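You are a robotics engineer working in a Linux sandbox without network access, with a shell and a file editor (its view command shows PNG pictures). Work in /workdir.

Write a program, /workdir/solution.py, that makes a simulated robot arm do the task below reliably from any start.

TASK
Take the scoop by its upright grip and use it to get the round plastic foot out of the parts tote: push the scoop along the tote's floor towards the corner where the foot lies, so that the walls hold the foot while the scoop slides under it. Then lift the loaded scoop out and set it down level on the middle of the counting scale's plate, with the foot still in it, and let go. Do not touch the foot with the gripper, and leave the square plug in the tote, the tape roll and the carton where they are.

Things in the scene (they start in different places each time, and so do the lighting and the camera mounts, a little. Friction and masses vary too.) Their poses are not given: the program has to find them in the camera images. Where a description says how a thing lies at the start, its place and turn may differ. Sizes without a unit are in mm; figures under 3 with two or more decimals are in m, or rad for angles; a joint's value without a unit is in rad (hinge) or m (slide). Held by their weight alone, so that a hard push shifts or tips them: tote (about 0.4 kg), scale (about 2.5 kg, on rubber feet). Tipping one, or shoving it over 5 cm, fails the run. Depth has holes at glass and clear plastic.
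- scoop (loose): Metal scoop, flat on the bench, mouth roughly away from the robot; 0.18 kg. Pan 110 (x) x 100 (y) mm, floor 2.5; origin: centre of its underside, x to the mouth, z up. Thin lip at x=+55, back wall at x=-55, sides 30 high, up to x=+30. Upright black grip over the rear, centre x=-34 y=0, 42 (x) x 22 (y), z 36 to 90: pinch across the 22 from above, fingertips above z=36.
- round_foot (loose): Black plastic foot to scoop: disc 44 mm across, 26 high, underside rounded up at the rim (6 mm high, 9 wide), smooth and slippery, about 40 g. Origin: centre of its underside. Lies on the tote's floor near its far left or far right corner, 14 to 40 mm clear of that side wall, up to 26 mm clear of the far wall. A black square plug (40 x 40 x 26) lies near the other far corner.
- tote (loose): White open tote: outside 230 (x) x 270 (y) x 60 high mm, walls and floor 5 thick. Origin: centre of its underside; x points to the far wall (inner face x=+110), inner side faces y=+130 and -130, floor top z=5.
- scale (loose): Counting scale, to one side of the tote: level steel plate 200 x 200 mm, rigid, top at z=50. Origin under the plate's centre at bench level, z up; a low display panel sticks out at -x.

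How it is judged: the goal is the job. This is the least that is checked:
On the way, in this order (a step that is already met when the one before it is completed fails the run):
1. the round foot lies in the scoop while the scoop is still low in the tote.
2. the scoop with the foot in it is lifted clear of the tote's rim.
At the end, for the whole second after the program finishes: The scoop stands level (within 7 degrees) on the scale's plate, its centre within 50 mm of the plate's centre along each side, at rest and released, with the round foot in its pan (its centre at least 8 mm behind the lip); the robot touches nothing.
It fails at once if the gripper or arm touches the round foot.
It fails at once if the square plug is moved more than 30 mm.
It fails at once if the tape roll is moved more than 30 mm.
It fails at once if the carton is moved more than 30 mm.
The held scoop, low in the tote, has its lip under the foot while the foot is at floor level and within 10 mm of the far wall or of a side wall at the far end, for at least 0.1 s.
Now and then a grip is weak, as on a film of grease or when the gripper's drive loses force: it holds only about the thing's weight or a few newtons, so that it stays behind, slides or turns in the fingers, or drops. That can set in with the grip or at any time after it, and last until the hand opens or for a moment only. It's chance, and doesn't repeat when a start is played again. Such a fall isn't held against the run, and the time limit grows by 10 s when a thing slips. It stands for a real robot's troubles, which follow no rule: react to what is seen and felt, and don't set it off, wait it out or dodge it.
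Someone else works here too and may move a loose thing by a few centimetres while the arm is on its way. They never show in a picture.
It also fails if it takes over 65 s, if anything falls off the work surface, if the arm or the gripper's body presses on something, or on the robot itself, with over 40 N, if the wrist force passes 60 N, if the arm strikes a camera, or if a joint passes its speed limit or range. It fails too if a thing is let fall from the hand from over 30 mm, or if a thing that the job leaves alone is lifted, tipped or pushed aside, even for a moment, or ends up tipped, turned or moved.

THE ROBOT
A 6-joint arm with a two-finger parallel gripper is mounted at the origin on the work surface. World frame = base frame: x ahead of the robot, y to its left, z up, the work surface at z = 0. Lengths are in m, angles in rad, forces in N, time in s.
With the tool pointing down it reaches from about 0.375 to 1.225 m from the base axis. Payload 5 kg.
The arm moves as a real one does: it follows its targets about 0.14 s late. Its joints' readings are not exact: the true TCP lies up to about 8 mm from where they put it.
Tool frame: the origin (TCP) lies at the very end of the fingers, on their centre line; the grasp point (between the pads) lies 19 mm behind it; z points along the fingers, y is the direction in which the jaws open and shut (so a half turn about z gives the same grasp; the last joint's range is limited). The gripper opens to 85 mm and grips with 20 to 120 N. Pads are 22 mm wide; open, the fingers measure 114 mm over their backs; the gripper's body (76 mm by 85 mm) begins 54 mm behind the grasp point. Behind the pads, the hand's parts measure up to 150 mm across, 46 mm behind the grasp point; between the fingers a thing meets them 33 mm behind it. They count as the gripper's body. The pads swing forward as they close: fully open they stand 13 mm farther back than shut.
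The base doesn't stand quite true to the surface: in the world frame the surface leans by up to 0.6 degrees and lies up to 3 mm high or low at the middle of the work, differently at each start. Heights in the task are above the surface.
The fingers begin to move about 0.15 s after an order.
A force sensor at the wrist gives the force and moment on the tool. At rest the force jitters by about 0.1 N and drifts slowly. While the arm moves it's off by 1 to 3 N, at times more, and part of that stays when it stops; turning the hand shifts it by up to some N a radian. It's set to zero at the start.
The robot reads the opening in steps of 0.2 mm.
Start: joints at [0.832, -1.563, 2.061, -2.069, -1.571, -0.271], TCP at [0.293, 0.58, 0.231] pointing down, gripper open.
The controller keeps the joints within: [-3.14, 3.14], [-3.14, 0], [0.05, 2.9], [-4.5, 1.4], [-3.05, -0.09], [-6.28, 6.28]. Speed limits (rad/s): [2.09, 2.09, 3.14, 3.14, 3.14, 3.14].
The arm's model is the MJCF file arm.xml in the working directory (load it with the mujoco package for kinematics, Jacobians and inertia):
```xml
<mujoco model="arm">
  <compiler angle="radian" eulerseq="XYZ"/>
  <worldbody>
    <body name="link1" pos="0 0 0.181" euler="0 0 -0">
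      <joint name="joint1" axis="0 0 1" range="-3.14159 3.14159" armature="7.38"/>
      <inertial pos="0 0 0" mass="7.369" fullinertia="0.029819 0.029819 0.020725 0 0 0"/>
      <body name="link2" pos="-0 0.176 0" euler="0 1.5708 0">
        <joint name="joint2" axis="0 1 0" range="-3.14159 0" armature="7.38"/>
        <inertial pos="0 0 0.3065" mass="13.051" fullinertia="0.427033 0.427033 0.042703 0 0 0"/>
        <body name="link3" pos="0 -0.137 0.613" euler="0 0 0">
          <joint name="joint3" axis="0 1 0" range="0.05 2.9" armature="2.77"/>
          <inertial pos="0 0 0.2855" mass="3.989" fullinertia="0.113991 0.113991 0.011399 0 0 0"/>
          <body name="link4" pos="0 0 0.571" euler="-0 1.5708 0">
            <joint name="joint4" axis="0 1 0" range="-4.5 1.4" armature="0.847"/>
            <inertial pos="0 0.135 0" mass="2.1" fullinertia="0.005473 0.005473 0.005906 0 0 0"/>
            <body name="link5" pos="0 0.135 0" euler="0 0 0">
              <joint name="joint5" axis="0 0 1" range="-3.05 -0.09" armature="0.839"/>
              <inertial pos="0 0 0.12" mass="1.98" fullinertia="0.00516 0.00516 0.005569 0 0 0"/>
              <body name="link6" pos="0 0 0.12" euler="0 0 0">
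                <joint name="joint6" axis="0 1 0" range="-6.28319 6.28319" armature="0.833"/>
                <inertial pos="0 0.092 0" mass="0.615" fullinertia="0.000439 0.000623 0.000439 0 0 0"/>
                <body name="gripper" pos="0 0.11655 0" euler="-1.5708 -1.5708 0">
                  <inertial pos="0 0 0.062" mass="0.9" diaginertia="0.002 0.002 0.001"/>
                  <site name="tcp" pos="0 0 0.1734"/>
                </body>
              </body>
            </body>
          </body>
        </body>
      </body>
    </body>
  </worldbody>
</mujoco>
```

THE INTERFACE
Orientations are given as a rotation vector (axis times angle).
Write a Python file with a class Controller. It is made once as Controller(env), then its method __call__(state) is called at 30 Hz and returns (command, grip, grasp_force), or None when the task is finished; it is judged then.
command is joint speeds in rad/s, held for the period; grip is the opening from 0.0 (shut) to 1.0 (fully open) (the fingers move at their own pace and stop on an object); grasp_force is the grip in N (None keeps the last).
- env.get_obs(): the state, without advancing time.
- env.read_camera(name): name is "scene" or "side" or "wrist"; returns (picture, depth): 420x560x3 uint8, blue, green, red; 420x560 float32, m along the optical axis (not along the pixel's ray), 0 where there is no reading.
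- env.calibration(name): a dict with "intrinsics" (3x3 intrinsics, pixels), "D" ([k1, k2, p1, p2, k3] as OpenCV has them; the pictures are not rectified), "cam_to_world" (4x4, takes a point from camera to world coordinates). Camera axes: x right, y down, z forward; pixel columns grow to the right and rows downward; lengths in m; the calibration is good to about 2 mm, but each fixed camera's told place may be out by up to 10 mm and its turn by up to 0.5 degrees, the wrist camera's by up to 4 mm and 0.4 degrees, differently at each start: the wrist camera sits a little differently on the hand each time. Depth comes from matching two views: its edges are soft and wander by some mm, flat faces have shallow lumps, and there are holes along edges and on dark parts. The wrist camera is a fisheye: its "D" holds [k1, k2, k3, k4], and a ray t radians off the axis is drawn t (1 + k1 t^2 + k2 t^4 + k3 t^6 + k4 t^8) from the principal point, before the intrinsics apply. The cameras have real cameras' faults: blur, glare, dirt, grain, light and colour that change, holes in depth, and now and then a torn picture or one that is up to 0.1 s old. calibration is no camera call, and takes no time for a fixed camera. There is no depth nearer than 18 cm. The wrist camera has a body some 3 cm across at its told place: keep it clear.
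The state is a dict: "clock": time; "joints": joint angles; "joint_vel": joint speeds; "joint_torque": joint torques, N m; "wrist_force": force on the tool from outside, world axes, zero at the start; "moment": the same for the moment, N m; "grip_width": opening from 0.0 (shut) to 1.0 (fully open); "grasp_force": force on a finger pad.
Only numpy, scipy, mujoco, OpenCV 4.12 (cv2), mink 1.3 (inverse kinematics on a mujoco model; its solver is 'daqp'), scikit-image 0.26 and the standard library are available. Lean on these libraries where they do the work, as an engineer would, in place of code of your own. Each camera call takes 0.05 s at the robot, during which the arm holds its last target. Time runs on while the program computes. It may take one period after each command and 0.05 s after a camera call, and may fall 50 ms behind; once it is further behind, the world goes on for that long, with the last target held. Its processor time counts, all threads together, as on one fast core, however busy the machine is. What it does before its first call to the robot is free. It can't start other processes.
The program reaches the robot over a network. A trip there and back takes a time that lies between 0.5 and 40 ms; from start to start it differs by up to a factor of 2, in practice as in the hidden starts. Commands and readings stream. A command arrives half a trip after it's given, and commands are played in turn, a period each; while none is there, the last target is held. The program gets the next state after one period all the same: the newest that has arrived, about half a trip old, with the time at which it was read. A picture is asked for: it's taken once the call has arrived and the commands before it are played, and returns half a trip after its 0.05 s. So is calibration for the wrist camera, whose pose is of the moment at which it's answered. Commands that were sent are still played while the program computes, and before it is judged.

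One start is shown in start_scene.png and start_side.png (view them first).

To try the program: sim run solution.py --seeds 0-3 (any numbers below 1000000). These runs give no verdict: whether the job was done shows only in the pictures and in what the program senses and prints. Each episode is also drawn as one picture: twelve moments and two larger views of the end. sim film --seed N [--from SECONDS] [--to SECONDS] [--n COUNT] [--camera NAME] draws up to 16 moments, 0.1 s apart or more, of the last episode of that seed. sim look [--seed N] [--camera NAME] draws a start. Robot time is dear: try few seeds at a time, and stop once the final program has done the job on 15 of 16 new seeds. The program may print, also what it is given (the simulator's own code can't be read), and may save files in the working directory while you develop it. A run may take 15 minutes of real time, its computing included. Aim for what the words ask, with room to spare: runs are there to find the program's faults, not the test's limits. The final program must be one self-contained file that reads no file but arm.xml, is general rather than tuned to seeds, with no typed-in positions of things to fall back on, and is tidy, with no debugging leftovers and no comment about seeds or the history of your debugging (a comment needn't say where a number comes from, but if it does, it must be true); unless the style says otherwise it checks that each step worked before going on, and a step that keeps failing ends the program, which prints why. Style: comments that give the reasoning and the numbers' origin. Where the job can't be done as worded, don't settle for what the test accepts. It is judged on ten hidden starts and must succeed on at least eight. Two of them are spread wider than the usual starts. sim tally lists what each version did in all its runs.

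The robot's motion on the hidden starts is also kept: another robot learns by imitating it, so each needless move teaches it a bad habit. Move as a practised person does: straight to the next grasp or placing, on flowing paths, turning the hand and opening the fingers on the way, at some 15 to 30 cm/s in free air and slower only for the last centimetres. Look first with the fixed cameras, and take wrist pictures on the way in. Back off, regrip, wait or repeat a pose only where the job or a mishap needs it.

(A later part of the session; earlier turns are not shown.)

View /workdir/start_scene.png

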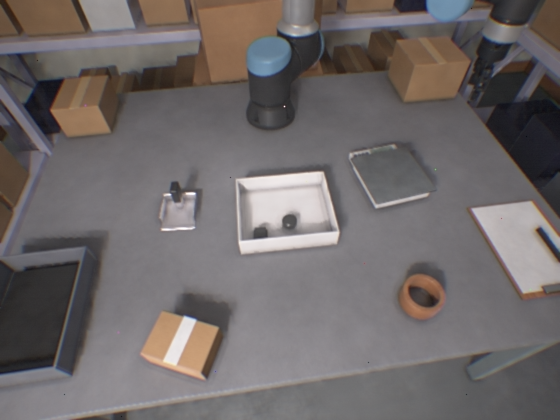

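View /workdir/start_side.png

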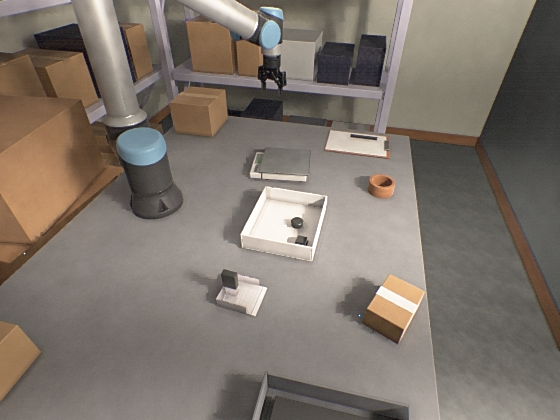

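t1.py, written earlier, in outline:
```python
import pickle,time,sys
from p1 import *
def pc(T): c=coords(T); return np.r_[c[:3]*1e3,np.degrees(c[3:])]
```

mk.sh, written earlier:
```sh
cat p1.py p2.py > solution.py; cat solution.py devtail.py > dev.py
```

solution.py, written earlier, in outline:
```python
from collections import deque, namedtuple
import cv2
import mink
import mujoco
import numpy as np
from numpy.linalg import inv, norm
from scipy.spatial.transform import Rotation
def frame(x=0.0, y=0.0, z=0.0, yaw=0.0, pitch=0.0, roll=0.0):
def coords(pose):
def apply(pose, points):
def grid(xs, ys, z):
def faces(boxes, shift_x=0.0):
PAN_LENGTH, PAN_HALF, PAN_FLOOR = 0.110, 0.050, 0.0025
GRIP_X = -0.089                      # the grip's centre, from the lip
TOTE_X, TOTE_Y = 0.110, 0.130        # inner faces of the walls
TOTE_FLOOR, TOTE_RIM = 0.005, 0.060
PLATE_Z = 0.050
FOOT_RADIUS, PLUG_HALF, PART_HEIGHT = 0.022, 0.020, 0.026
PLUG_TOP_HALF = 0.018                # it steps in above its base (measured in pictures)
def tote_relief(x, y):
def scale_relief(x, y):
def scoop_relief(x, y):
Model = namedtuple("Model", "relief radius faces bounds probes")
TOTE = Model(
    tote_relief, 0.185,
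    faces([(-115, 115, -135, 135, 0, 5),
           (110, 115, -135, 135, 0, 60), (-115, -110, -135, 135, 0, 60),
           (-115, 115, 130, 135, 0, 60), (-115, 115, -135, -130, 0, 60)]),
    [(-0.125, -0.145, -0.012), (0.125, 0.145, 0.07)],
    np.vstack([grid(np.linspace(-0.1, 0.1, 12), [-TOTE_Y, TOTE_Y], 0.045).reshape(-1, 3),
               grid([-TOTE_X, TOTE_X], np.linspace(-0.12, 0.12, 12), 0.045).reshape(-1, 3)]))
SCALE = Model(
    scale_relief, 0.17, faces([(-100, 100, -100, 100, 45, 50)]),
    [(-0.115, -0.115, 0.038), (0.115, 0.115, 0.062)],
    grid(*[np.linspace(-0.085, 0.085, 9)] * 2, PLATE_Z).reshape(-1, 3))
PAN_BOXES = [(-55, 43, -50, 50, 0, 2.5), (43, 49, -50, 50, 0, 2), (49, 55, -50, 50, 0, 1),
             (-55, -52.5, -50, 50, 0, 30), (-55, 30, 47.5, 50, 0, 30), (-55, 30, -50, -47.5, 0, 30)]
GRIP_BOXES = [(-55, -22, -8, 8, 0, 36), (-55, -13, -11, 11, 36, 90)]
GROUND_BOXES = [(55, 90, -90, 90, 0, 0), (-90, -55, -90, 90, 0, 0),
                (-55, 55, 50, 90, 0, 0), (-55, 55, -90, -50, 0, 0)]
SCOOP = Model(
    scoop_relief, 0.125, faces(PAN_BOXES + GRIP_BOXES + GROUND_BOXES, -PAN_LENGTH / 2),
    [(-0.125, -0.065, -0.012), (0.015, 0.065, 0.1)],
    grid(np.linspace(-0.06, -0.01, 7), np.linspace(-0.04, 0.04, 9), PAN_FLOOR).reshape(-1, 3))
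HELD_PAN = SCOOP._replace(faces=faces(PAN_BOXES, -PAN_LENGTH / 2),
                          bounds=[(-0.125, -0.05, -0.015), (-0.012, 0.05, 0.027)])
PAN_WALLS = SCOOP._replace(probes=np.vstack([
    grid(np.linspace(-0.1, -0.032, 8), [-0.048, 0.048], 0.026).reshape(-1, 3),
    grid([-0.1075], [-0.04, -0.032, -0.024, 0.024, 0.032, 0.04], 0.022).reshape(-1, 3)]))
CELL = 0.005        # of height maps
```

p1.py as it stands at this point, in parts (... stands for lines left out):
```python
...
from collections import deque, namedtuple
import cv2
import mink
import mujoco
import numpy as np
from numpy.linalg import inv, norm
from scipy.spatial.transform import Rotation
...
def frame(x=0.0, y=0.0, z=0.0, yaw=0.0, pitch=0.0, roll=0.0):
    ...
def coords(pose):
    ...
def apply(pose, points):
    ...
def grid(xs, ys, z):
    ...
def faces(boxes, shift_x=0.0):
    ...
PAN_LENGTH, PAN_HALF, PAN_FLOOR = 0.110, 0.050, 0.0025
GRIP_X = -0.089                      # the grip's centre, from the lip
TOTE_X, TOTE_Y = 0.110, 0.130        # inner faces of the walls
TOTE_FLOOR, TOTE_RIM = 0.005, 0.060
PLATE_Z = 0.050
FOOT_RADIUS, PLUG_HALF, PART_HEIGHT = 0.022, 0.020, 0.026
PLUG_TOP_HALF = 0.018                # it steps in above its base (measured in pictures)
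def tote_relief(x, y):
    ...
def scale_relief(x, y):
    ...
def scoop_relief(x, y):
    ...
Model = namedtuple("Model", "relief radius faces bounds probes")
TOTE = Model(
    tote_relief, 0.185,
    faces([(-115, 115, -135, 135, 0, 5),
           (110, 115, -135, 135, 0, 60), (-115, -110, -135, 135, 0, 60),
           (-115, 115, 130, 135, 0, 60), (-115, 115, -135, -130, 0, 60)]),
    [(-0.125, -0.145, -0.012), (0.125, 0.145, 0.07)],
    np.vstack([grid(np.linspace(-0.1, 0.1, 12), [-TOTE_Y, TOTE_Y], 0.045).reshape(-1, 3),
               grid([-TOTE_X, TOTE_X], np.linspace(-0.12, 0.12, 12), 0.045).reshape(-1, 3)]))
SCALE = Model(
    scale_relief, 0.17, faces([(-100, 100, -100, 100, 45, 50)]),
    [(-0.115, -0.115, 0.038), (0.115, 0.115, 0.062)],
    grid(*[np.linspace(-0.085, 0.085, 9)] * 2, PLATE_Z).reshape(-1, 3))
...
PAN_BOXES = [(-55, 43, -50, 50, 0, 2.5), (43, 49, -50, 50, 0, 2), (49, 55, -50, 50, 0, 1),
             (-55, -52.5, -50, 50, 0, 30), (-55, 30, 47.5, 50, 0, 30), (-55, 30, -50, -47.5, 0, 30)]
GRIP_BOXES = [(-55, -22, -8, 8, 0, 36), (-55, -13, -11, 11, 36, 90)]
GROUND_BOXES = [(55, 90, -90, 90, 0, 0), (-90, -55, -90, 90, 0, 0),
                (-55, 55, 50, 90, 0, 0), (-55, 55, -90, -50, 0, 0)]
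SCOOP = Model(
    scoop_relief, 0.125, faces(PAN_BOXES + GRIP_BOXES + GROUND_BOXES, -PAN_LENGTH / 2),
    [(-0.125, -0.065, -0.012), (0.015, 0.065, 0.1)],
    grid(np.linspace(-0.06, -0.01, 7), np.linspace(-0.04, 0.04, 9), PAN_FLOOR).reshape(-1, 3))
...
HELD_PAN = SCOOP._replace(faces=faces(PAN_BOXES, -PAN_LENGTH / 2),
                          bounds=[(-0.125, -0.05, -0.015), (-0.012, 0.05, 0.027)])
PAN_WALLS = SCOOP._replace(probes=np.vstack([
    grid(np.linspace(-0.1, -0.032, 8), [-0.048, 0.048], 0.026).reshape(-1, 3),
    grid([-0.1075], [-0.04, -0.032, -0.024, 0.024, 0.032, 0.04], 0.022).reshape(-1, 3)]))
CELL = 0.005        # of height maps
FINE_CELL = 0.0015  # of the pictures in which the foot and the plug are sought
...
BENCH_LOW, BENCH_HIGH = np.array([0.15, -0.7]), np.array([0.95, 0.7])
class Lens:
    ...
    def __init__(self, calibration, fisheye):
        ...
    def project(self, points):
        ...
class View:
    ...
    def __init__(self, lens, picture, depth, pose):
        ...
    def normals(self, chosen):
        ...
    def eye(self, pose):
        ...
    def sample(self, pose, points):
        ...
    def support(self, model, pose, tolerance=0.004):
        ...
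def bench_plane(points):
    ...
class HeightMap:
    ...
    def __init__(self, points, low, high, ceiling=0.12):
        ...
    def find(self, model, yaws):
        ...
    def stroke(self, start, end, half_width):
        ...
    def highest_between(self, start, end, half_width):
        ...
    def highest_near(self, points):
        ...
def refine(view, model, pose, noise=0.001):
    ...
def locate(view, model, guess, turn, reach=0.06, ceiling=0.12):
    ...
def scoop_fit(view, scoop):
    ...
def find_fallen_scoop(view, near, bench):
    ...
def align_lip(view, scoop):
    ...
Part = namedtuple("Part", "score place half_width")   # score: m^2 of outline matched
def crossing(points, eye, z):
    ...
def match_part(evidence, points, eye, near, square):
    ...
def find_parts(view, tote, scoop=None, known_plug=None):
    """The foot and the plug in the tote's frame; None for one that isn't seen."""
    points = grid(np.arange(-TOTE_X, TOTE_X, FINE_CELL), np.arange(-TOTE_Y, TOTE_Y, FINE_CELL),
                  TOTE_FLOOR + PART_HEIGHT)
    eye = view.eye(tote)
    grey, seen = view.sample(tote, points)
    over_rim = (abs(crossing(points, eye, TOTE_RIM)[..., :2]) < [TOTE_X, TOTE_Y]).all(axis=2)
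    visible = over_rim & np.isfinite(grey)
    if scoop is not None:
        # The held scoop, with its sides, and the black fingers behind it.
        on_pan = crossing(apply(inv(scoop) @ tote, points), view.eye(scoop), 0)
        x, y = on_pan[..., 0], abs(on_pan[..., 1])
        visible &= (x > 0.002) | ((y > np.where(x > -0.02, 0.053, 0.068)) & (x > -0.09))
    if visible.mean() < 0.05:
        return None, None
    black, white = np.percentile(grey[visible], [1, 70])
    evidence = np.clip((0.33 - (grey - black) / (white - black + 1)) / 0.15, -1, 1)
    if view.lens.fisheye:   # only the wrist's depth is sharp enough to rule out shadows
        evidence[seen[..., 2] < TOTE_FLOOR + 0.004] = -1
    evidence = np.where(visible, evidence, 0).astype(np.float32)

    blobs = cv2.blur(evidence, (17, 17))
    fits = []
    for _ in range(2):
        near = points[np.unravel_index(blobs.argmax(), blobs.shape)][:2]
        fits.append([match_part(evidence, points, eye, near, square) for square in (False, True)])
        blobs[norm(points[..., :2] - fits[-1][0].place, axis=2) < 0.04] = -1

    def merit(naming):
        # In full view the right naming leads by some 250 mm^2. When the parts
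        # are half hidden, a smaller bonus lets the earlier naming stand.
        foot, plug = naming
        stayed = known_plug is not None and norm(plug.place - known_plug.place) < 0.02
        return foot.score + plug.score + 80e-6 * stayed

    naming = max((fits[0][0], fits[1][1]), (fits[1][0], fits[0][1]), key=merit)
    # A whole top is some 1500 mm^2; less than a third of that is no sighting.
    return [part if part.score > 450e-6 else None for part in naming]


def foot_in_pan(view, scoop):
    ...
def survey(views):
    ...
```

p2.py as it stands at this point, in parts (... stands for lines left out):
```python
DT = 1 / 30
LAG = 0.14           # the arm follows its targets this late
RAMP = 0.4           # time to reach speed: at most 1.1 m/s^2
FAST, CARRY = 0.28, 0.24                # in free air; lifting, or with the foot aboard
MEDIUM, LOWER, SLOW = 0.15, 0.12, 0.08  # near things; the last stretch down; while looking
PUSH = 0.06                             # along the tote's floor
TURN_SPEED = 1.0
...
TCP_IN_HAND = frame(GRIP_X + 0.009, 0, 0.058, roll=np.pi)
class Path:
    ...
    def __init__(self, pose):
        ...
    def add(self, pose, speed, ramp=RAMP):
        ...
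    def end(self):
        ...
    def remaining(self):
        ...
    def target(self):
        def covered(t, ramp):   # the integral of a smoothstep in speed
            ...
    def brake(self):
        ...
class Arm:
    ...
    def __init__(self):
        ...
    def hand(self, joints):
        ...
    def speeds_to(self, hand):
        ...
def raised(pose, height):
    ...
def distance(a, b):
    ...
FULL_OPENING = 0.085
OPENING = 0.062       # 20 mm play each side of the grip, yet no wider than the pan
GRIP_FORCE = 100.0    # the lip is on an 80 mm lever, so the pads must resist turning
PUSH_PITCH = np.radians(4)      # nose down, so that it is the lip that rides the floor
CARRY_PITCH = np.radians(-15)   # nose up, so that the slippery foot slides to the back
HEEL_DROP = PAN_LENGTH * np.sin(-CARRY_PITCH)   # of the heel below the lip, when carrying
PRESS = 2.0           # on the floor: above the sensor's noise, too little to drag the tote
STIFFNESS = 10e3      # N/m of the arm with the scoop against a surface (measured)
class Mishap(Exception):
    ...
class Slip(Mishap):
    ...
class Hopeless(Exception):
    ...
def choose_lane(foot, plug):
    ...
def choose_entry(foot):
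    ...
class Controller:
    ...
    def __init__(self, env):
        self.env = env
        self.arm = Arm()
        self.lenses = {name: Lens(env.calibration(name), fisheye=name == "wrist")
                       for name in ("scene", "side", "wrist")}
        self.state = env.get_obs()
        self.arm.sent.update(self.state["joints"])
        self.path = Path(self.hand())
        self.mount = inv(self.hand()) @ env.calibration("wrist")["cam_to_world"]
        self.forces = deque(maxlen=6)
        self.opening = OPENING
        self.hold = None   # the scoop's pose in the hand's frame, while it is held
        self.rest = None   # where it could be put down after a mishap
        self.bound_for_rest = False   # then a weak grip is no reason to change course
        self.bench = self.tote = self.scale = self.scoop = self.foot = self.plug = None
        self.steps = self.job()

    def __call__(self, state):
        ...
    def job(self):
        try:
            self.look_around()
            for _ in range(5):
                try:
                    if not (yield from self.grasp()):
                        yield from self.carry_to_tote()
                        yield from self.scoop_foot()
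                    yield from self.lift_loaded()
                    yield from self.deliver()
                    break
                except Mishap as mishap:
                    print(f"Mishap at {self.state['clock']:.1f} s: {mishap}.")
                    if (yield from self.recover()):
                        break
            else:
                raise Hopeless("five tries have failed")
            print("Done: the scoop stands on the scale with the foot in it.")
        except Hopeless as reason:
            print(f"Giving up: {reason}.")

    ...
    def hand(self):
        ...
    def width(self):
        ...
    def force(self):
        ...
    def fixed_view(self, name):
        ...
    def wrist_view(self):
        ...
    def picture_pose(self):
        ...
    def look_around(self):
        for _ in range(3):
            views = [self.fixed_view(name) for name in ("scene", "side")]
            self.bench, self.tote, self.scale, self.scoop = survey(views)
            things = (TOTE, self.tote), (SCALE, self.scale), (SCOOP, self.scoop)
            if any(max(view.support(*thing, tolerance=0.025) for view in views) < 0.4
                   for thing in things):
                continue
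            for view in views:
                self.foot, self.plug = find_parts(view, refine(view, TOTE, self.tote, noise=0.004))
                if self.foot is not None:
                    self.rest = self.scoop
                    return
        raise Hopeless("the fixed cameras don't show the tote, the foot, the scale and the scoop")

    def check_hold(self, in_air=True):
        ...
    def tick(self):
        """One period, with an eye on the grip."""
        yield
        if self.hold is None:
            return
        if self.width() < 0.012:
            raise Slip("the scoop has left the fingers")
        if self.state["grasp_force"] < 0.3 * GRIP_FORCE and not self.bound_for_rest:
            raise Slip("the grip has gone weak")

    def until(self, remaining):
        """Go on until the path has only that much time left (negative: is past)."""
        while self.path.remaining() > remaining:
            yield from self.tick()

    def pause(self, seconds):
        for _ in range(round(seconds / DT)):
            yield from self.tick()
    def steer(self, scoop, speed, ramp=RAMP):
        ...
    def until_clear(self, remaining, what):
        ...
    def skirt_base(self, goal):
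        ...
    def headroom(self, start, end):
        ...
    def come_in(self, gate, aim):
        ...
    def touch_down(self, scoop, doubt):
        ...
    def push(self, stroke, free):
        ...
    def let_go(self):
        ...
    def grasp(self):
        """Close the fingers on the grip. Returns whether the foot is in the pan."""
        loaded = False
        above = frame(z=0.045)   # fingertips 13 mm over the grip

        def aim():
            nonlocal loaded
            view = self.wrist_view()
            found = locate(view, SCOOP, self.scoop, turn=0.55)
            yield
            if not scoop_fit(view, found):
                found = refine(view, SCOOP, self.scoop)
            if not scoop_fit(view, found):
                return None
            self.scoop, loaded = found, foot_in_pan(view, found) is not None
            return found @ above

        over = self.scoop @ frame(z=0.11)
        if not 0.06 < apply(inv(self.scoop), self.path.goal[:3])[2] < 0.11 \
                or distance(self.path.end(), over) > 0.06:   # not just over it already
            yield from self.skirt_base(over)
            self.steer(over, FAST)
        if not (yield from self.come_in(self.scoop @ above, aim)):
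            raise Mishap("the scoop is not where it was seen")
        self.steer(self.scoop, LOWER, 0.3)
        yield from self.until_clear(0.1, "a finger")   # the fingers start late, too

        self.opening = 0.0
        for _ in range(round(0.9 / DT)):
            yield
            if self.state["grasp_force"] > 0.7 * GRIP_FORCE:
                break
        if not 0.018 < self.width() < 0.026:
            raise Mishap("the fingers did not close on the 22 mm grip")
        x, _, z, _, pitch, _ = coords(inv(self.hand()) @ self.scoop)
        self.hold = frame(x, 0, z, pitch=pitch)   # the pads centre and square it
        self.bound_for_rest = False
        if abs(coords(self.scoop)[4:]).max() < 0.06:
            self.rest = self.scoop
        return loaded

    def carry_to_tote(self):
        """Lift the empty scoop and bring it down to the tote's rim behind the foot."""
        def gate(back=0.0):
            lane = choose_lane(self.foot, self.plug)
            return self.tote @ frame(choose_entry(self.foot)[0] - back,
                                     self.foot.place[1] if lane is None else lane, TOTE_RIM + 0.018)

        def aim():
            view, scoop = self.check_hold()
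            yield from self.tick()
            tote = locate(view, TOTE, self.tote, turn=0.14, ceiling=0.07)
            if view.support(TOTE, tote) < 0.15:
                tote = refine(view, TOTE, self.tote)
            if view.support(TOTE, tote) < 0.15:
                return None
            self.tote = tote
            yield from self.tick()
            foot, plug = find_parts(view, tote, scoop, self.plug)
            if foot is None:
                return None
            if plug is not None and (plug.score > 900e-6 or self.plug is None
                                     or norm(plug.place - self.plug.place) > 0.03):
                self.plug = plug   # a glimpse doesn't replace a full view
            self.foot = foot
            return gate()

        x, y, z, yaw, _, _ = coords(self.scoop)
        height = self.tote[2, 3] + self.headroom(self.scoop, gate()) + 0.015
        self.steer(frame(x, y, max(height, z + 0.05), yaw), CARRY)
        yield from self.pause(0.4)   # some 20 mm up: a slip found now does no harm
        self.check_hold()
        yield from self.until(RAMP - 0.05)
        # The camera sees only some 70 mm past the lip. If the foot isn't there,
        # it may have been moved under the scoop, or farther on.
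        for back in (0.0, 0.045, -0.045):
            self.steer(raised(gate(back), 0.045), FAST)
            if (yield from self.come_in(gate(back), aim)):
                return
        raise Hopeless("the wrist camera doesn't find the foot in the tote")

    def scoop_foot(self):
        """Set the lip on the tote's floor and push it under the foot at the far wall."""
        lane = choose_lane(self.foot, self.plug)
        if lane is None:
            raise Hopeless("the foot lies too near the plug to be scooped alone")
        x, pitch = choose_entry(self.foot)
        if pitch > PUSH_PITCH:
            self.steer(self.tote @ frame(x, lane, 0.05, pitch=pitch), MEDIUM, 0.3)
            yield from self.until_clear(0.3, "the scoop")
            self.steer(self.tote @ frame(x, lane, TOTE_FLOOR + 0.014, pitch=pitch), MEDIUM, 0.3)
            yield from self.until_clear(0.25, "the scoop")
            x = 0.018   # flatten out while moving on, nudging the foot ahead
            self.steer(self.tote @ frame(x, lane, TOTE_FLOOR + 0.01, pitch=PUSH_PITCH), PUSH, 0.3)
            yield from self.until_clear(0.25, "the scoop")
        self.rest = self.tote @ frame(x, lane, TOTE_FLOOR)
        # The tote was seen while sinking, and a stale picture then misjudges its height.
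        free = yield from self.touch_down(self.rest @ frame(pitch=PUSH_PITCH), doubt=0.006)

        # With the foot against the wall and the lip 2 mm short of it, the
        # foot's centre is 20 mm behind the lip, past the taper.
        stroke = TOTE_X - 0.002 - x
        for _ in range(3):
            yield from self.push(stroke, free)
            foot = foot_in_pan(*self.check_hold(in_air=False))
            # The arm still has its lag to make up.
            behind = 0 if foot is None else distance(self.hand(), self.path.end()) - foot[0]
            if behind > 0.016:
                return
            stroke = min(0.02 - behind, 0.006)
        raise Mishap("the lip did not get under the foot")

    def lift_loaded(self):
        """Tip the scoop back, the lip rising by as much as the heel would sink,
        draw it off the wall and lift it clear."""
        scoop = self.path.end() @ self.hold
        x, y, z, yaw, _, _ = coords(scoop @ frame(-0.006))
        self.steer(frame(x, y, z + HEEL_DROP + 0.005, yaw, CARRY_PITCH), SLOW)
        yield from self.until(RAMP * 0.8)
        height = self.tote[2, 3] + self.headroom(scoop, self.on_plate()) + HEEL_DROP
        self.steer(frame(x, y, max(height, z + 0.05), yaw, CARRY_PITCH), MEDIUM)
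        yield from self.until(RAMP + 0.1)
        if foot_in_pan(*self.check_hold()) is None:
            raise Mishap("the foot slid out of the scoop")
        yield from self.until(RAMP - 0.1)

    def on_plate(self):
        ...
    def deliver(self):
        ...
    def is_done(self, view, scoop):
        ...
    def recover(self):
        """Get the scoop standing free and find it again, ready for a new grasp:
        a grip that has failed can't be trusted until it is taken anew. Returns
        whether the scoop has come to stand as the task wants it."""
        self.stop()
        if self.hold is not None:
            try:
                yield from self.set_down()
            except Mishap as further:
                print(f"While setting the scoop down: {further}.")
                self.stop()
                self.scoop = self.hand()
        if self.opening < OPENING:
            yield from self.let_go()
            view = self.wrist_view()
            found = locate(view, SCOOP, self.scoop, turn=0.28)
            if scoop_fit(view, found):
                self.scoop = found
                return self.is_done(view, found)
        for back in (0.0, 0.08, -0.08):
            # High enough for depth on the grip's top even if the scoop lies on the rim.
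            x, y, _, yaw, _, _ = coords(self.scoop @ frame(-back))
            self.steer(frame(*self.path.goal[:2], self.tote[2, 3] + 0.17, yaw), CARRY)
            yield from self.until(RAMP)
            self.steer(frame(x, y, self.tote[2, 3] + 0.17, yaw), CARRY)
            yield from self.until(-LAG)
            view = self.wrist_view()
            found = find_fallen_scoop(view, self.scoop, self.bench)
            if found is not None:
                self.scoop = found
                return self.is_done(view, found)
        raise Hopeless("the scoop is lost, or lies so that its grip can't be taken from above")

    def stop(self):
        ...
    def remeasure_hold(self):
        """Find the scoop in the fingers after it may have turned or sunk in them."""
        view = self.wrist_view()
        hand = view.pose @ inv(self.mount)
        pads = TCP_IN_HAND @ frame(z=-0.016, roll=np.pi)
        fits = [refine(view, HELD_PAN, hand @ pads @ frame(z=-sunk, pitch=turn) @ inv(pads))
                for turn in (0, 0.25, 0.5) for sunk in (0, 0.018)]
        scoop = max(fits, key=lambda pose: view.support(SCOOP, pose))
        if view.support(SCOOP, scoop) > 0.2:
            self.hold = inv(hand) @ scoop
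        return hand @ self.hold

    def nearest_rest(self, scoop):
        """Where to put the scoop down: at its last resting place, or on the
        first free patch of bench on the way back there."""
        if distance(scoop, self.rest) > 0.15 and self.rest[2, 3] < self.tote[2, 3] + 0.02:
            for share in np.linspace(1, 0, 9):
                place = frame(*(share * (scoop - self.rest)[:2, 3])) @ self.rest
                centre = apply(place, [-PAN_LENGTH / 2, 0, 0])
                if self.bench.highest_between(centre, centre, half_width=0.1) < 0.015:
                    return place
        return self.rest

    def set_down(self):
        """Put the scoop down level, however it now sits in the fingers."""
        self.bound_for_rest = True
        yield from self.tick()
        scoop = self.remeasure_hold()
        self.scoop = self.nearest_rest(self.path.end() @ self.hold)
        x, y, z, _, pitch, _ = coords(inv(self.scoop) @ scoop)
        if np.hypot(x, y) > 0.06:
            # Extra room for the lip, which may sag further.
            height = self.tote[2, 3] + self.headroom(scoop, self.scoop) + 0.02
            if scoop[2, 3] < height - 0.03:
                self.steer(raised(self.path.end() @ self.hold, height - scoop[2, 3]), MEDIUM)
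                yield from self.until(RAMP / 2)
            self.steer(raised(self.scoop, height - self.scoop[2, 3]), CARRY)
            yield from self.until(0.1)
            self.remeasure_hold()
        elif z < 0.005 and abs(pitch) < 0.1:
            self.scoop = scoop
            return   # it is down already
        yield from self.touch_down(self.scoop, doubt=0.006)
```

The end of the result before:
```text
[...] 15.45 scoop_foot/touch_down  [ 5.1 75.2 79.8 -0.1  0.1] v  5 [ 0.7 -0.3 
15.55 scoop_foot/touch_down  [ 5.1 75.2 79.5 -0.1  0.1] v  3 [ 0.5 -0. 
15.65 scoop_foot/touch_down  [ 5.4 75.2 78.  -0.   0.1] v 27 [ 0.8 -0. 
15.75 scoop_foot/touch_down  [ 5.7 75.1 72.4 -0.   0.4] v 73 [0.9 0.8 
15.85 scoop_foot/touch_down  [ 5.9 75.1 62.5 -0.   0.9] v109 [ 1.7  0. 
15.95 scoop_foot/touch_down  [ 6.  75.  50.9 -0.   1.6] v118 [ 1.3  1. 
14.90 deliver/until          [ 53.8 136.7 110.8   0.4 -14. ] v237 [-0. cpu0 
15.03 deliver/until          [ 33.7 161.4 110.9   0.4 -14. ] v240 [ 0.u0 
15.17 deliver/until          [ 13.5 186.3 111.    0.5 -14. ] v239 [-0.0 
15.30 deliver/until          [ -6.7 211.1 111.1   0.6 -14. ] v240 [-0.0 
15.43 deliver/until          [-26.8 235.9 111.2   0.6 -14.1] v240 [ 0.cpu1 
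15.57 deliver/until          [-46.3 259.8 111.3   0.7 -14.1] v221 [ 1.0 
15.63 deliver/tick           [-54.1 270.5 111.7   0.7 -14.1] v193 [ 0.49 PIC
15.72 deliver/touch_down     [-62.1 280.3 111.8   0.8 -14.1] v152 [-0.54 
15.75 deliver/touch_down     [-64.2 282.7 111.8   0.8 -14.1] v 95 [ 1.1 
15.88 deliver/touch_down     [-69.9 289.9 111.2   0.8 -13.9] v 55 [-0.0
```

```bash
cd /workdir; python - <<'E'
import pickle
from solution import *
from t1 import pc,pp
for s,a,b in((17,3.2,3.7),(17,7.5,8.1),(19,14.9,15.4)):
    d=pickle.load(open(f'data/r{s}.pkl','rb')); print([(round(l['st']['grip_width']*85,1),round(l['st']['grasp_force'])) for l in d['log'] if a<l['st']['clock']<b])
d=pickle.load(open('data/r17.pkl','rb')); L=Lens(d['cal'],True)
for p in d['pics']:
    if p['who']=='ch:aim':
        v=View(L,p['im'],p['dep'],p['pose']); T=locate(v,TOTE,p['tote'],.14,ceiling=.07); print(pc(p['tote']),pc(T),v.support(TOTE,T),[pp(x) for x in find_parts(v,T,v.pose@inv(d['mount'])@p['hold'])],pc(p['hold']))
E
```

```text
[(26.5, 0), (21.5, 17), (20.4, 99), (20.4, 99), (20.4, 99), (20.4, 99), (20.4, 98), (20.4, 98), (20.8, 75), (21.5, 22), (21.7, 11), (21.7, 8), (21.7, 8), (21.7, 8)]
[(20.6, 98), (20.6, 98), (20.6, 98), (20.6, 98), (20.6, 98), (21.5, 35), (21.7, 10), (21.7, 9), (21.7, 9), (21.7, 9), (21.7, 9), (21.7, 9), (21.7, 9), (21.7, 9), (21.7, 9), (21.7, 9)]
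[(20.6, 98), (20.6, 98), (20.6, 98), (20.6, 98), (21.5, 35), (21.7, 10), (21.7, 9), (21.7, 9), (21.7, 9), (21.7, 9), (21.7, 9), (21.7, 9), (21.7, 9), (21.7, 9)]
[532.5  17.5   0.9  -4.    0.    0. ] [540.5  19.9  10.1  -2.8  -0.6   0.4] 0.375 [(1348, array([34. , 78.5]), 22), None] [ 0.8  0.  -1.5  0.4  0.1 -0.2]
[540.5  19.9  10.1  -2.8  -0.6   0.4] [540.5  19.1   9.3  -3.   -0.6   0.3] 0.4583333333333333 [None, (1188, array([34., 80.]), 27)] [ 0.3  0.2 -1.5 -0.3 -0.  -0.3]
[540.5  19.1   9.3  -3.   -0.6   0.3] [541.5  19.5   8.3  -2.6  -0.6   0.5] 0.4583333333333333 [(1345, array([34. , 78.5]), 22), None] [ 0.3  0.2 -1.5 -0.1  0.   0.2]
```

```bash
cd /workdir; python - <<'E'
def rep(a,b):
    global s
    assert s.count(a)==1,(s.count(a),a)
    s=s.replace(a,b)
s=open('p1.py').read()
rep('''    if view.lens.fisheye:   # only the wrist's depth is sharp enough to rule out shadows
        evidence[seen[..., 2] < TOTE_FLOOR + 0.004] = -1
''','''    if view.lens.fisheye:
        # The wrist's depth is sharp enough to overrule shadows on the floor
        # and glare on the black tops.
        off_walls = (abs(points[..., :2]) < [TOTE_X - 0.005, TOTE_Y - 0.005]).all(axis=2)
        evidence[seen[..., 2] < TOTE_FLOOR + 0.004] = -1
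        evidence[(abs(seen[..., 2] - points[..., 2]) < 0.005) & off_walls] = 1
''')
rep('''
    def merit(naming):''','''
    least = 450e-6   # a whole top is some 1500 mm^2; under a third of it is no sighting

    def merit(naming):''')
rep("return foot.score + plug.score + 80e-6 * stayed","return max(foot.score, least) + max(plug.score, least) + 80e-6 * stayed")
rep('''    # A whole top is some 1500 mm^2; less than a third of that is no sighting.
''','')
rep("part.score > 450e-6","part.score > least")
open('p1.py','w').write(s)

s=open('p2.py').read()
rep('''                    if not (yield from self.grasp()):
                        yield from self.carry_to_tote()
                        yield from self.scoop_foot()
                    yield from self.lift_loaded()
''','''                    if self.hold is None:
                        loaded = yield from self.grasp()
                        broken_off = self.stands_in_lane()
                    else:
                        loaded = foot_in_pan(*self.check_hold(in_air=False)) is not None
                        broken_off = False
                    if broken_off:
                        yield from self.scoop_foot(self.scoop, doubt=0.003)
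                    elif not loaded:
                        yield from self.carry_to_tote()
                        start = yield from self.enter_tote()
                        # The tote is seen while sinking; a stale picture misjudges its height.
                        yield from self.scoop_foot(start, doubt=0.006)
                    yield from self.lift_loaded()
''')
rep('''                    if (yield from self.recover()):
                        break
''','''                    self.stop()
                    if self.hold is None or isinstance(mishap, Slip):
                        if (yield from self.recover()):
                            break
''')
rep('''        self.stop()
        if self.hold is not None:
            try:''','''        if self.hold is not None:
            try:''')
rep('''                if self.foot is not None:
                    self.rest = self.scoop
                    return
        raise Hopeless("the fixed cameras don't show the tote, the foot, the scale and the scoop")''','''                if self.foot is not None:
                    break   # else the wrist camera will have to find it
            return
        raise Hopeless("the fixed cameras don't show the tote, the scale and the scoop")''')
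rep('''        if abs(coords(self.scoop)[4:]).max() < 0.06:
            self.rest = self.scoop
        return loaded
''','''        if abs(coords(self.scoop)[4:]).max() < 0.06:
            self.rest = self.scoop
            if not self.in_tote(self.scoop) and self.scoop[2, 3] < self.tote[2, 3] + 0.025:
                self.home = self.scoop
        return loaded

    def in_tote(self, scoop):
        centre = apply(inv(self.tote) @ scoop, [-PAN_LENGTH / 2, 0, 0])
        return (abs(centre) < [TOTE_X, TOTE_Y, TOTE_RIM]).all()

    def stands_in_lane(self):
        """Whether the scoop stands where a push was broken off. It then goes on
        from there: lifting it with the lip half under the foot would tip the foot."""
        _, y, _, *angles = coords(inv(self.tote) @ self.scoop)
        return (self.lane is not None and self.in_tote(self.scoop)
                and abs(y - self.lane) < 0.008 and max(np.abs(angles)) < 0.06)
''')
rep('''            lane = choose_lane(self.foot, self.plug)
            return self.tote @ frame(choose_entry(self.foot)[0] - back,
                                     self.foot.place[1] if lane is None else lane, TOTE_RIM + 0.018)
''','''            x = y = 0.0   # with the foot not yet seen, look from the tote's middle
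            if self.foot is not None:
                x, lane = choose_entry(self.foot)[0], choose_lane(self.foot, self.plug)
                y = self.foot.place[1] if lane is None else lane
            return self.tote @ frame(x - back, y, TOTE_RIM + 0.018)
''')
rep('''        x, y, z, yaw, _, _ = coords(self.scoop)
        height = self.tote[2, 3] + self.headroom(self.scoop, gate()) + 0.015
''','''        self.lane, self.bound_for_rest = None, False
        scoop = self.path.end() @ self.hold
        lip_x = apply(inv(self.tote), scoop[:3, 3])[0]
        if self.in_tote(scoop) and lip_x > 0.04:
            # On a new try, draw the lip out from under the foot before lifting.
            scoop = raised(scoop, 0.002) @ frame(-0.025)
            self.steer(scoop, SLOW, 0.3)
            yield from self.until(0.1)
        x, y, z, yaw, _, _ = coords(scoop)
        height = self.tote[2, 3] + self.headroom(scoop, gate()) + 0.015
''')
rep('''    def scoop_foot(self):
        """Set the lip on the tote's floor and push it under the foot at the far wall."""
''','''    def enter_tote(self):
        """Choose the lane, and take the scoop in nose first if it has to be.
        Returns the pose on the tote's floor from which to push."""
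''')
a=s.index("        self.rest = self.tote @ frame(x, lane, TOTE_FLOOR)"); b=s.index("    def lift_loaded")
s=s[:a]+'''        self.lane = lane
        return self.tote @ frame(x, lane, TOTE_FLOOR)

    def scoop_foot(self, start, doubt):
        """Set the lip on the tote's floor and push it under the foot at the far wall."""
        self.rest = start
        free = yield from self.touch_down(start @ frame(pitch=PUSH_PITCH), doubt)
        # With the foot against the wall and the lip 2 mm short of it, the
        # foot's centre is 20 mm behind the lip, past the taper.
        stroke = TOTE_X - 0.002 - apply(inv(self.tote), start[:3, 3])[0]
        for _ in range(2):
            yield from self.push(stroke, free)
            foot = foot_in_pan(*self.check_hold(in_air=False))
            # The arm still has its lag to make up.
            behind = 0 if foot is None else distance(self.hand(), self.path.end()) - foot[0]
            if behind > 0.016:
                return
            stroke = min(0.02 - behind, 0.005)   # more could shove the tote
        raise Mishap("the lip did not get under the foot")

'''+s[b:]
rep('''        scoop = self.path.end() @ self.hold
        x, y, z, yaw, _, _ = coords(scoop @ frame(-0.006))
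''','''        scoop = self.path.end() @ self.hold
        self.bound_for_rest = False
        if self.in_tote(scoop) and apply(inv(self.tote), scoop[:3, 3])[0] > TOTE_X - 0.015:
            scoop, self.rest = scoop @ frame(-0.006), self.rest @ frame(-0.012)
        x, y, z, yaw, _, _ = coords(scoop)
''')
rep('''        self.hold = frame(x, 0, z, pitch=pitch)   # the pads centre and square it
        self.bound_for_rest = False
''','''        self.hold = frame(x, 0, z, pitch=pitch)   # the pads centre and square it
        self.bound_for_rest = False
''')
rep('''        if view.support(SCOOP, scoop) > 0.2:
            self.hold = inv(hand) @ scoop
        return hand @ self.hold
''','''        if view.support(SCOOP, scoop) > 0.2:
            self.hold = inv(hand) @ scoop
        return view, hand @ self.hold
''')
a=s.index("    def nearest_rest"); b=s.index("        x, y, z, _, pitch, _ = coords(inv(self.scoop) @ scoop)")
s=s[:a]+'''    def nearest_rest(self, view, scoop):
        """Where to put the scoop down. A loaded one goes to the tote's floor or
        the plate that it is over or bound for. An empty one might come down on
        the foot there, so it takes the first free bench on the way back."""
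        if distance(scoop, self.rest) < 0.015 or foot_in_pan(view, scoop) is not None:
            return self.rest
        offset = (self.path.end() @ self.hold - self.home)[:2, 3]
        for share in np.linspace(1, 0.1, 10) if norm(offset) > 0.1 else []:
            place = frame(*(share * offset)) @ self.home
            centre = apply(place, [-PAN_LENGTH / 2, 0, 0])
            if self.bench.highest_between(centre, centre, half_width=0.1) < 0.02:
                return place
        return self.home

    def set_down(self):
        """Put the scoop down level, however it now sits in the fingers."""
        self.bound_for_rest = True
        yield from self.tick()
        view, scoop = self.remeasure_hold()
        self.scoop = self.nearest_rest(view, scoop)
'''+s[b:]
rep('''        self.rest = None   # where it could be put down after a mishap
''','''        self.lane = None   # the y in the tote along which it is being pushed
        self.rest = self.home = None   # where to put it down: nearby, and on the bench
''')
rep('''            things = (TOTE''','''            self.rest = self.home = self.scoop
            things = (TOTE''')
open('p2.py','w').write(s)
E
sh mk.sh; cat > t9.py <<'E'
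import pickle,sys
from solution import *
from t1 import pc
import solution; mp=solution.match_part; rec=[]
def spy(*a): r=mp(*a); rec.append(round(r.score*1e6)); return r
solution.match_part=spy
for s in sys.argv[1:]:
    d=pickle.load(open(f'data/r{s}.pkl','rb')); L=Lens(d['cal'],True)
    for p in d['pics']:
        if p['who']=='ch:aim':
            rec.clear(); v=View(L,p['im'],p['dep'],p['pose']); T=locate(v,TOTE,p['tote'],.14,ceiling=.07); r=find_parts(v,T,v.pose@inv(d['mount'])@p['hold']); print(s,'guess',p['foot'] and p['foot'][1]*1e3,[x and x.place*1e3 for x in r],rec)
E
OMP_NUM_THREADS=1 python t9.py 9 10 11 12 13 14 15 16 17 18 19
```

```text
9 guess [41.5 69.5] [array([35.5, 69.5]), array([ 65.5, -80.5])] [1225, 1131, 1357, 1406]
9 guess [35.5 69.5] [array([35.5, 68. ]), array([ 64. , -80.5])] [1258, 1146, 1349, 1386]
10 guess [ 62.5 -31. ] [array([ 56.5, -31. ]), array([74.5, 71. ])] [1300, 1161, 1034, 1062]
10 guess [ 56.5 -31. ] [array([ 56.5, -31. ]), array([74.5, 71. ])] [1270, 1167, 1254, 1232]
11 guess [37. 26.] [array([32.5, 26. ]), array([ 83.5, -77.5])] [1302, 1166, 460, 496]
11 guess [32.5 26. ] [array([32.5, 26. ]), None] [1274, 1151, 362, 410]
12 guess [ 61. -40.] [array([ 55., -40.]), array([71.5, 72.5])] [1288, 1353, 1234, 1143]
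12 guess [ 55. -40.] [array([ 52., -40.]), array([70. , 72.5])] [1249, 1138, 1347, 1333]
13 guess [ 41.5 -32.5] [array([ 35.5, -34. ]), array([67., 92.])] [1296, 1168, 1269, 1320]
13 guess [ 35.5 -34. ] [array([ 35.5, -34. ]), array([67., 92.])] [1291, 1162, 1489, 1507]
14 guess [40. 35.] [array([34. , 36.5]), array([ 73. , -77.5])] [1278, 1149, 733, 805]
14 guess [34.  36.5] [array([34. , 36.5]), array([ 74.5, -77.5])] [1325, 1194, 778, 824]
15 guess [79. 20.] [array([71.5, 20. ]), array([ 71.5, -68.5])] [1278, 1191, 1099, 1198]
15 guess [73. 20.] [array([71.5, 20. ]), array([ 73., -70.])] [1307, 1188, 1104, 1194]
16 guess [ 68.5 -10. ] [array([ 61., -10.]), array([74.5, 68. ])] [1275, 1138, 1176, 1230]
16 guess [ 61. -10.] [array([ 61., -10.]), array([74.5, 69.5])] [1311, 1185, 1206, 1251]
17 guess [38.5 78.5] [array([34. , 78.5]), array([ 80.5, -91. ])] [1381, 1203, 1047, 1061]
17 guess [34.  78.5] [array([32.5, 78.5]), array([ 79., -91.])] [1363, 1208, 1118, 1154]
17 guess [34.  78.5] [array([34. , 78.5]), array([ 79., -91.])] [1374, 1205, 1184, 1190]
18 guess [76.  81.5] [array([71.5, 83. ]), array([ 73. , -89.5])] [1433, 1240, 1235, 1270]
18 guess [71.5 83. ] [array([71.5, 83. ]), array([ 74.5, -89.5])] [1418, 1240, 1160, 1165]
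18 guess [71.5 83. ] [array([64. , 81.5]), array([ 73. , -89.5])] [1395, 1214, 1258, 1341]
18 guess [64.  81.5] [array([64. , 81.5]), array([ 73. , -89.5])] [1381, 1226, 1366, 1424]
19 guess [73. 92.] [array([68.5, 90.5]), array([ 70., -70.])] [1342, 1204, 1297, 1341]
19 guess [68.5 90.5] [array([68.5, 90.5]), array([ 70. , -71.5])] [1373, 1234, 1240, 1246]
```

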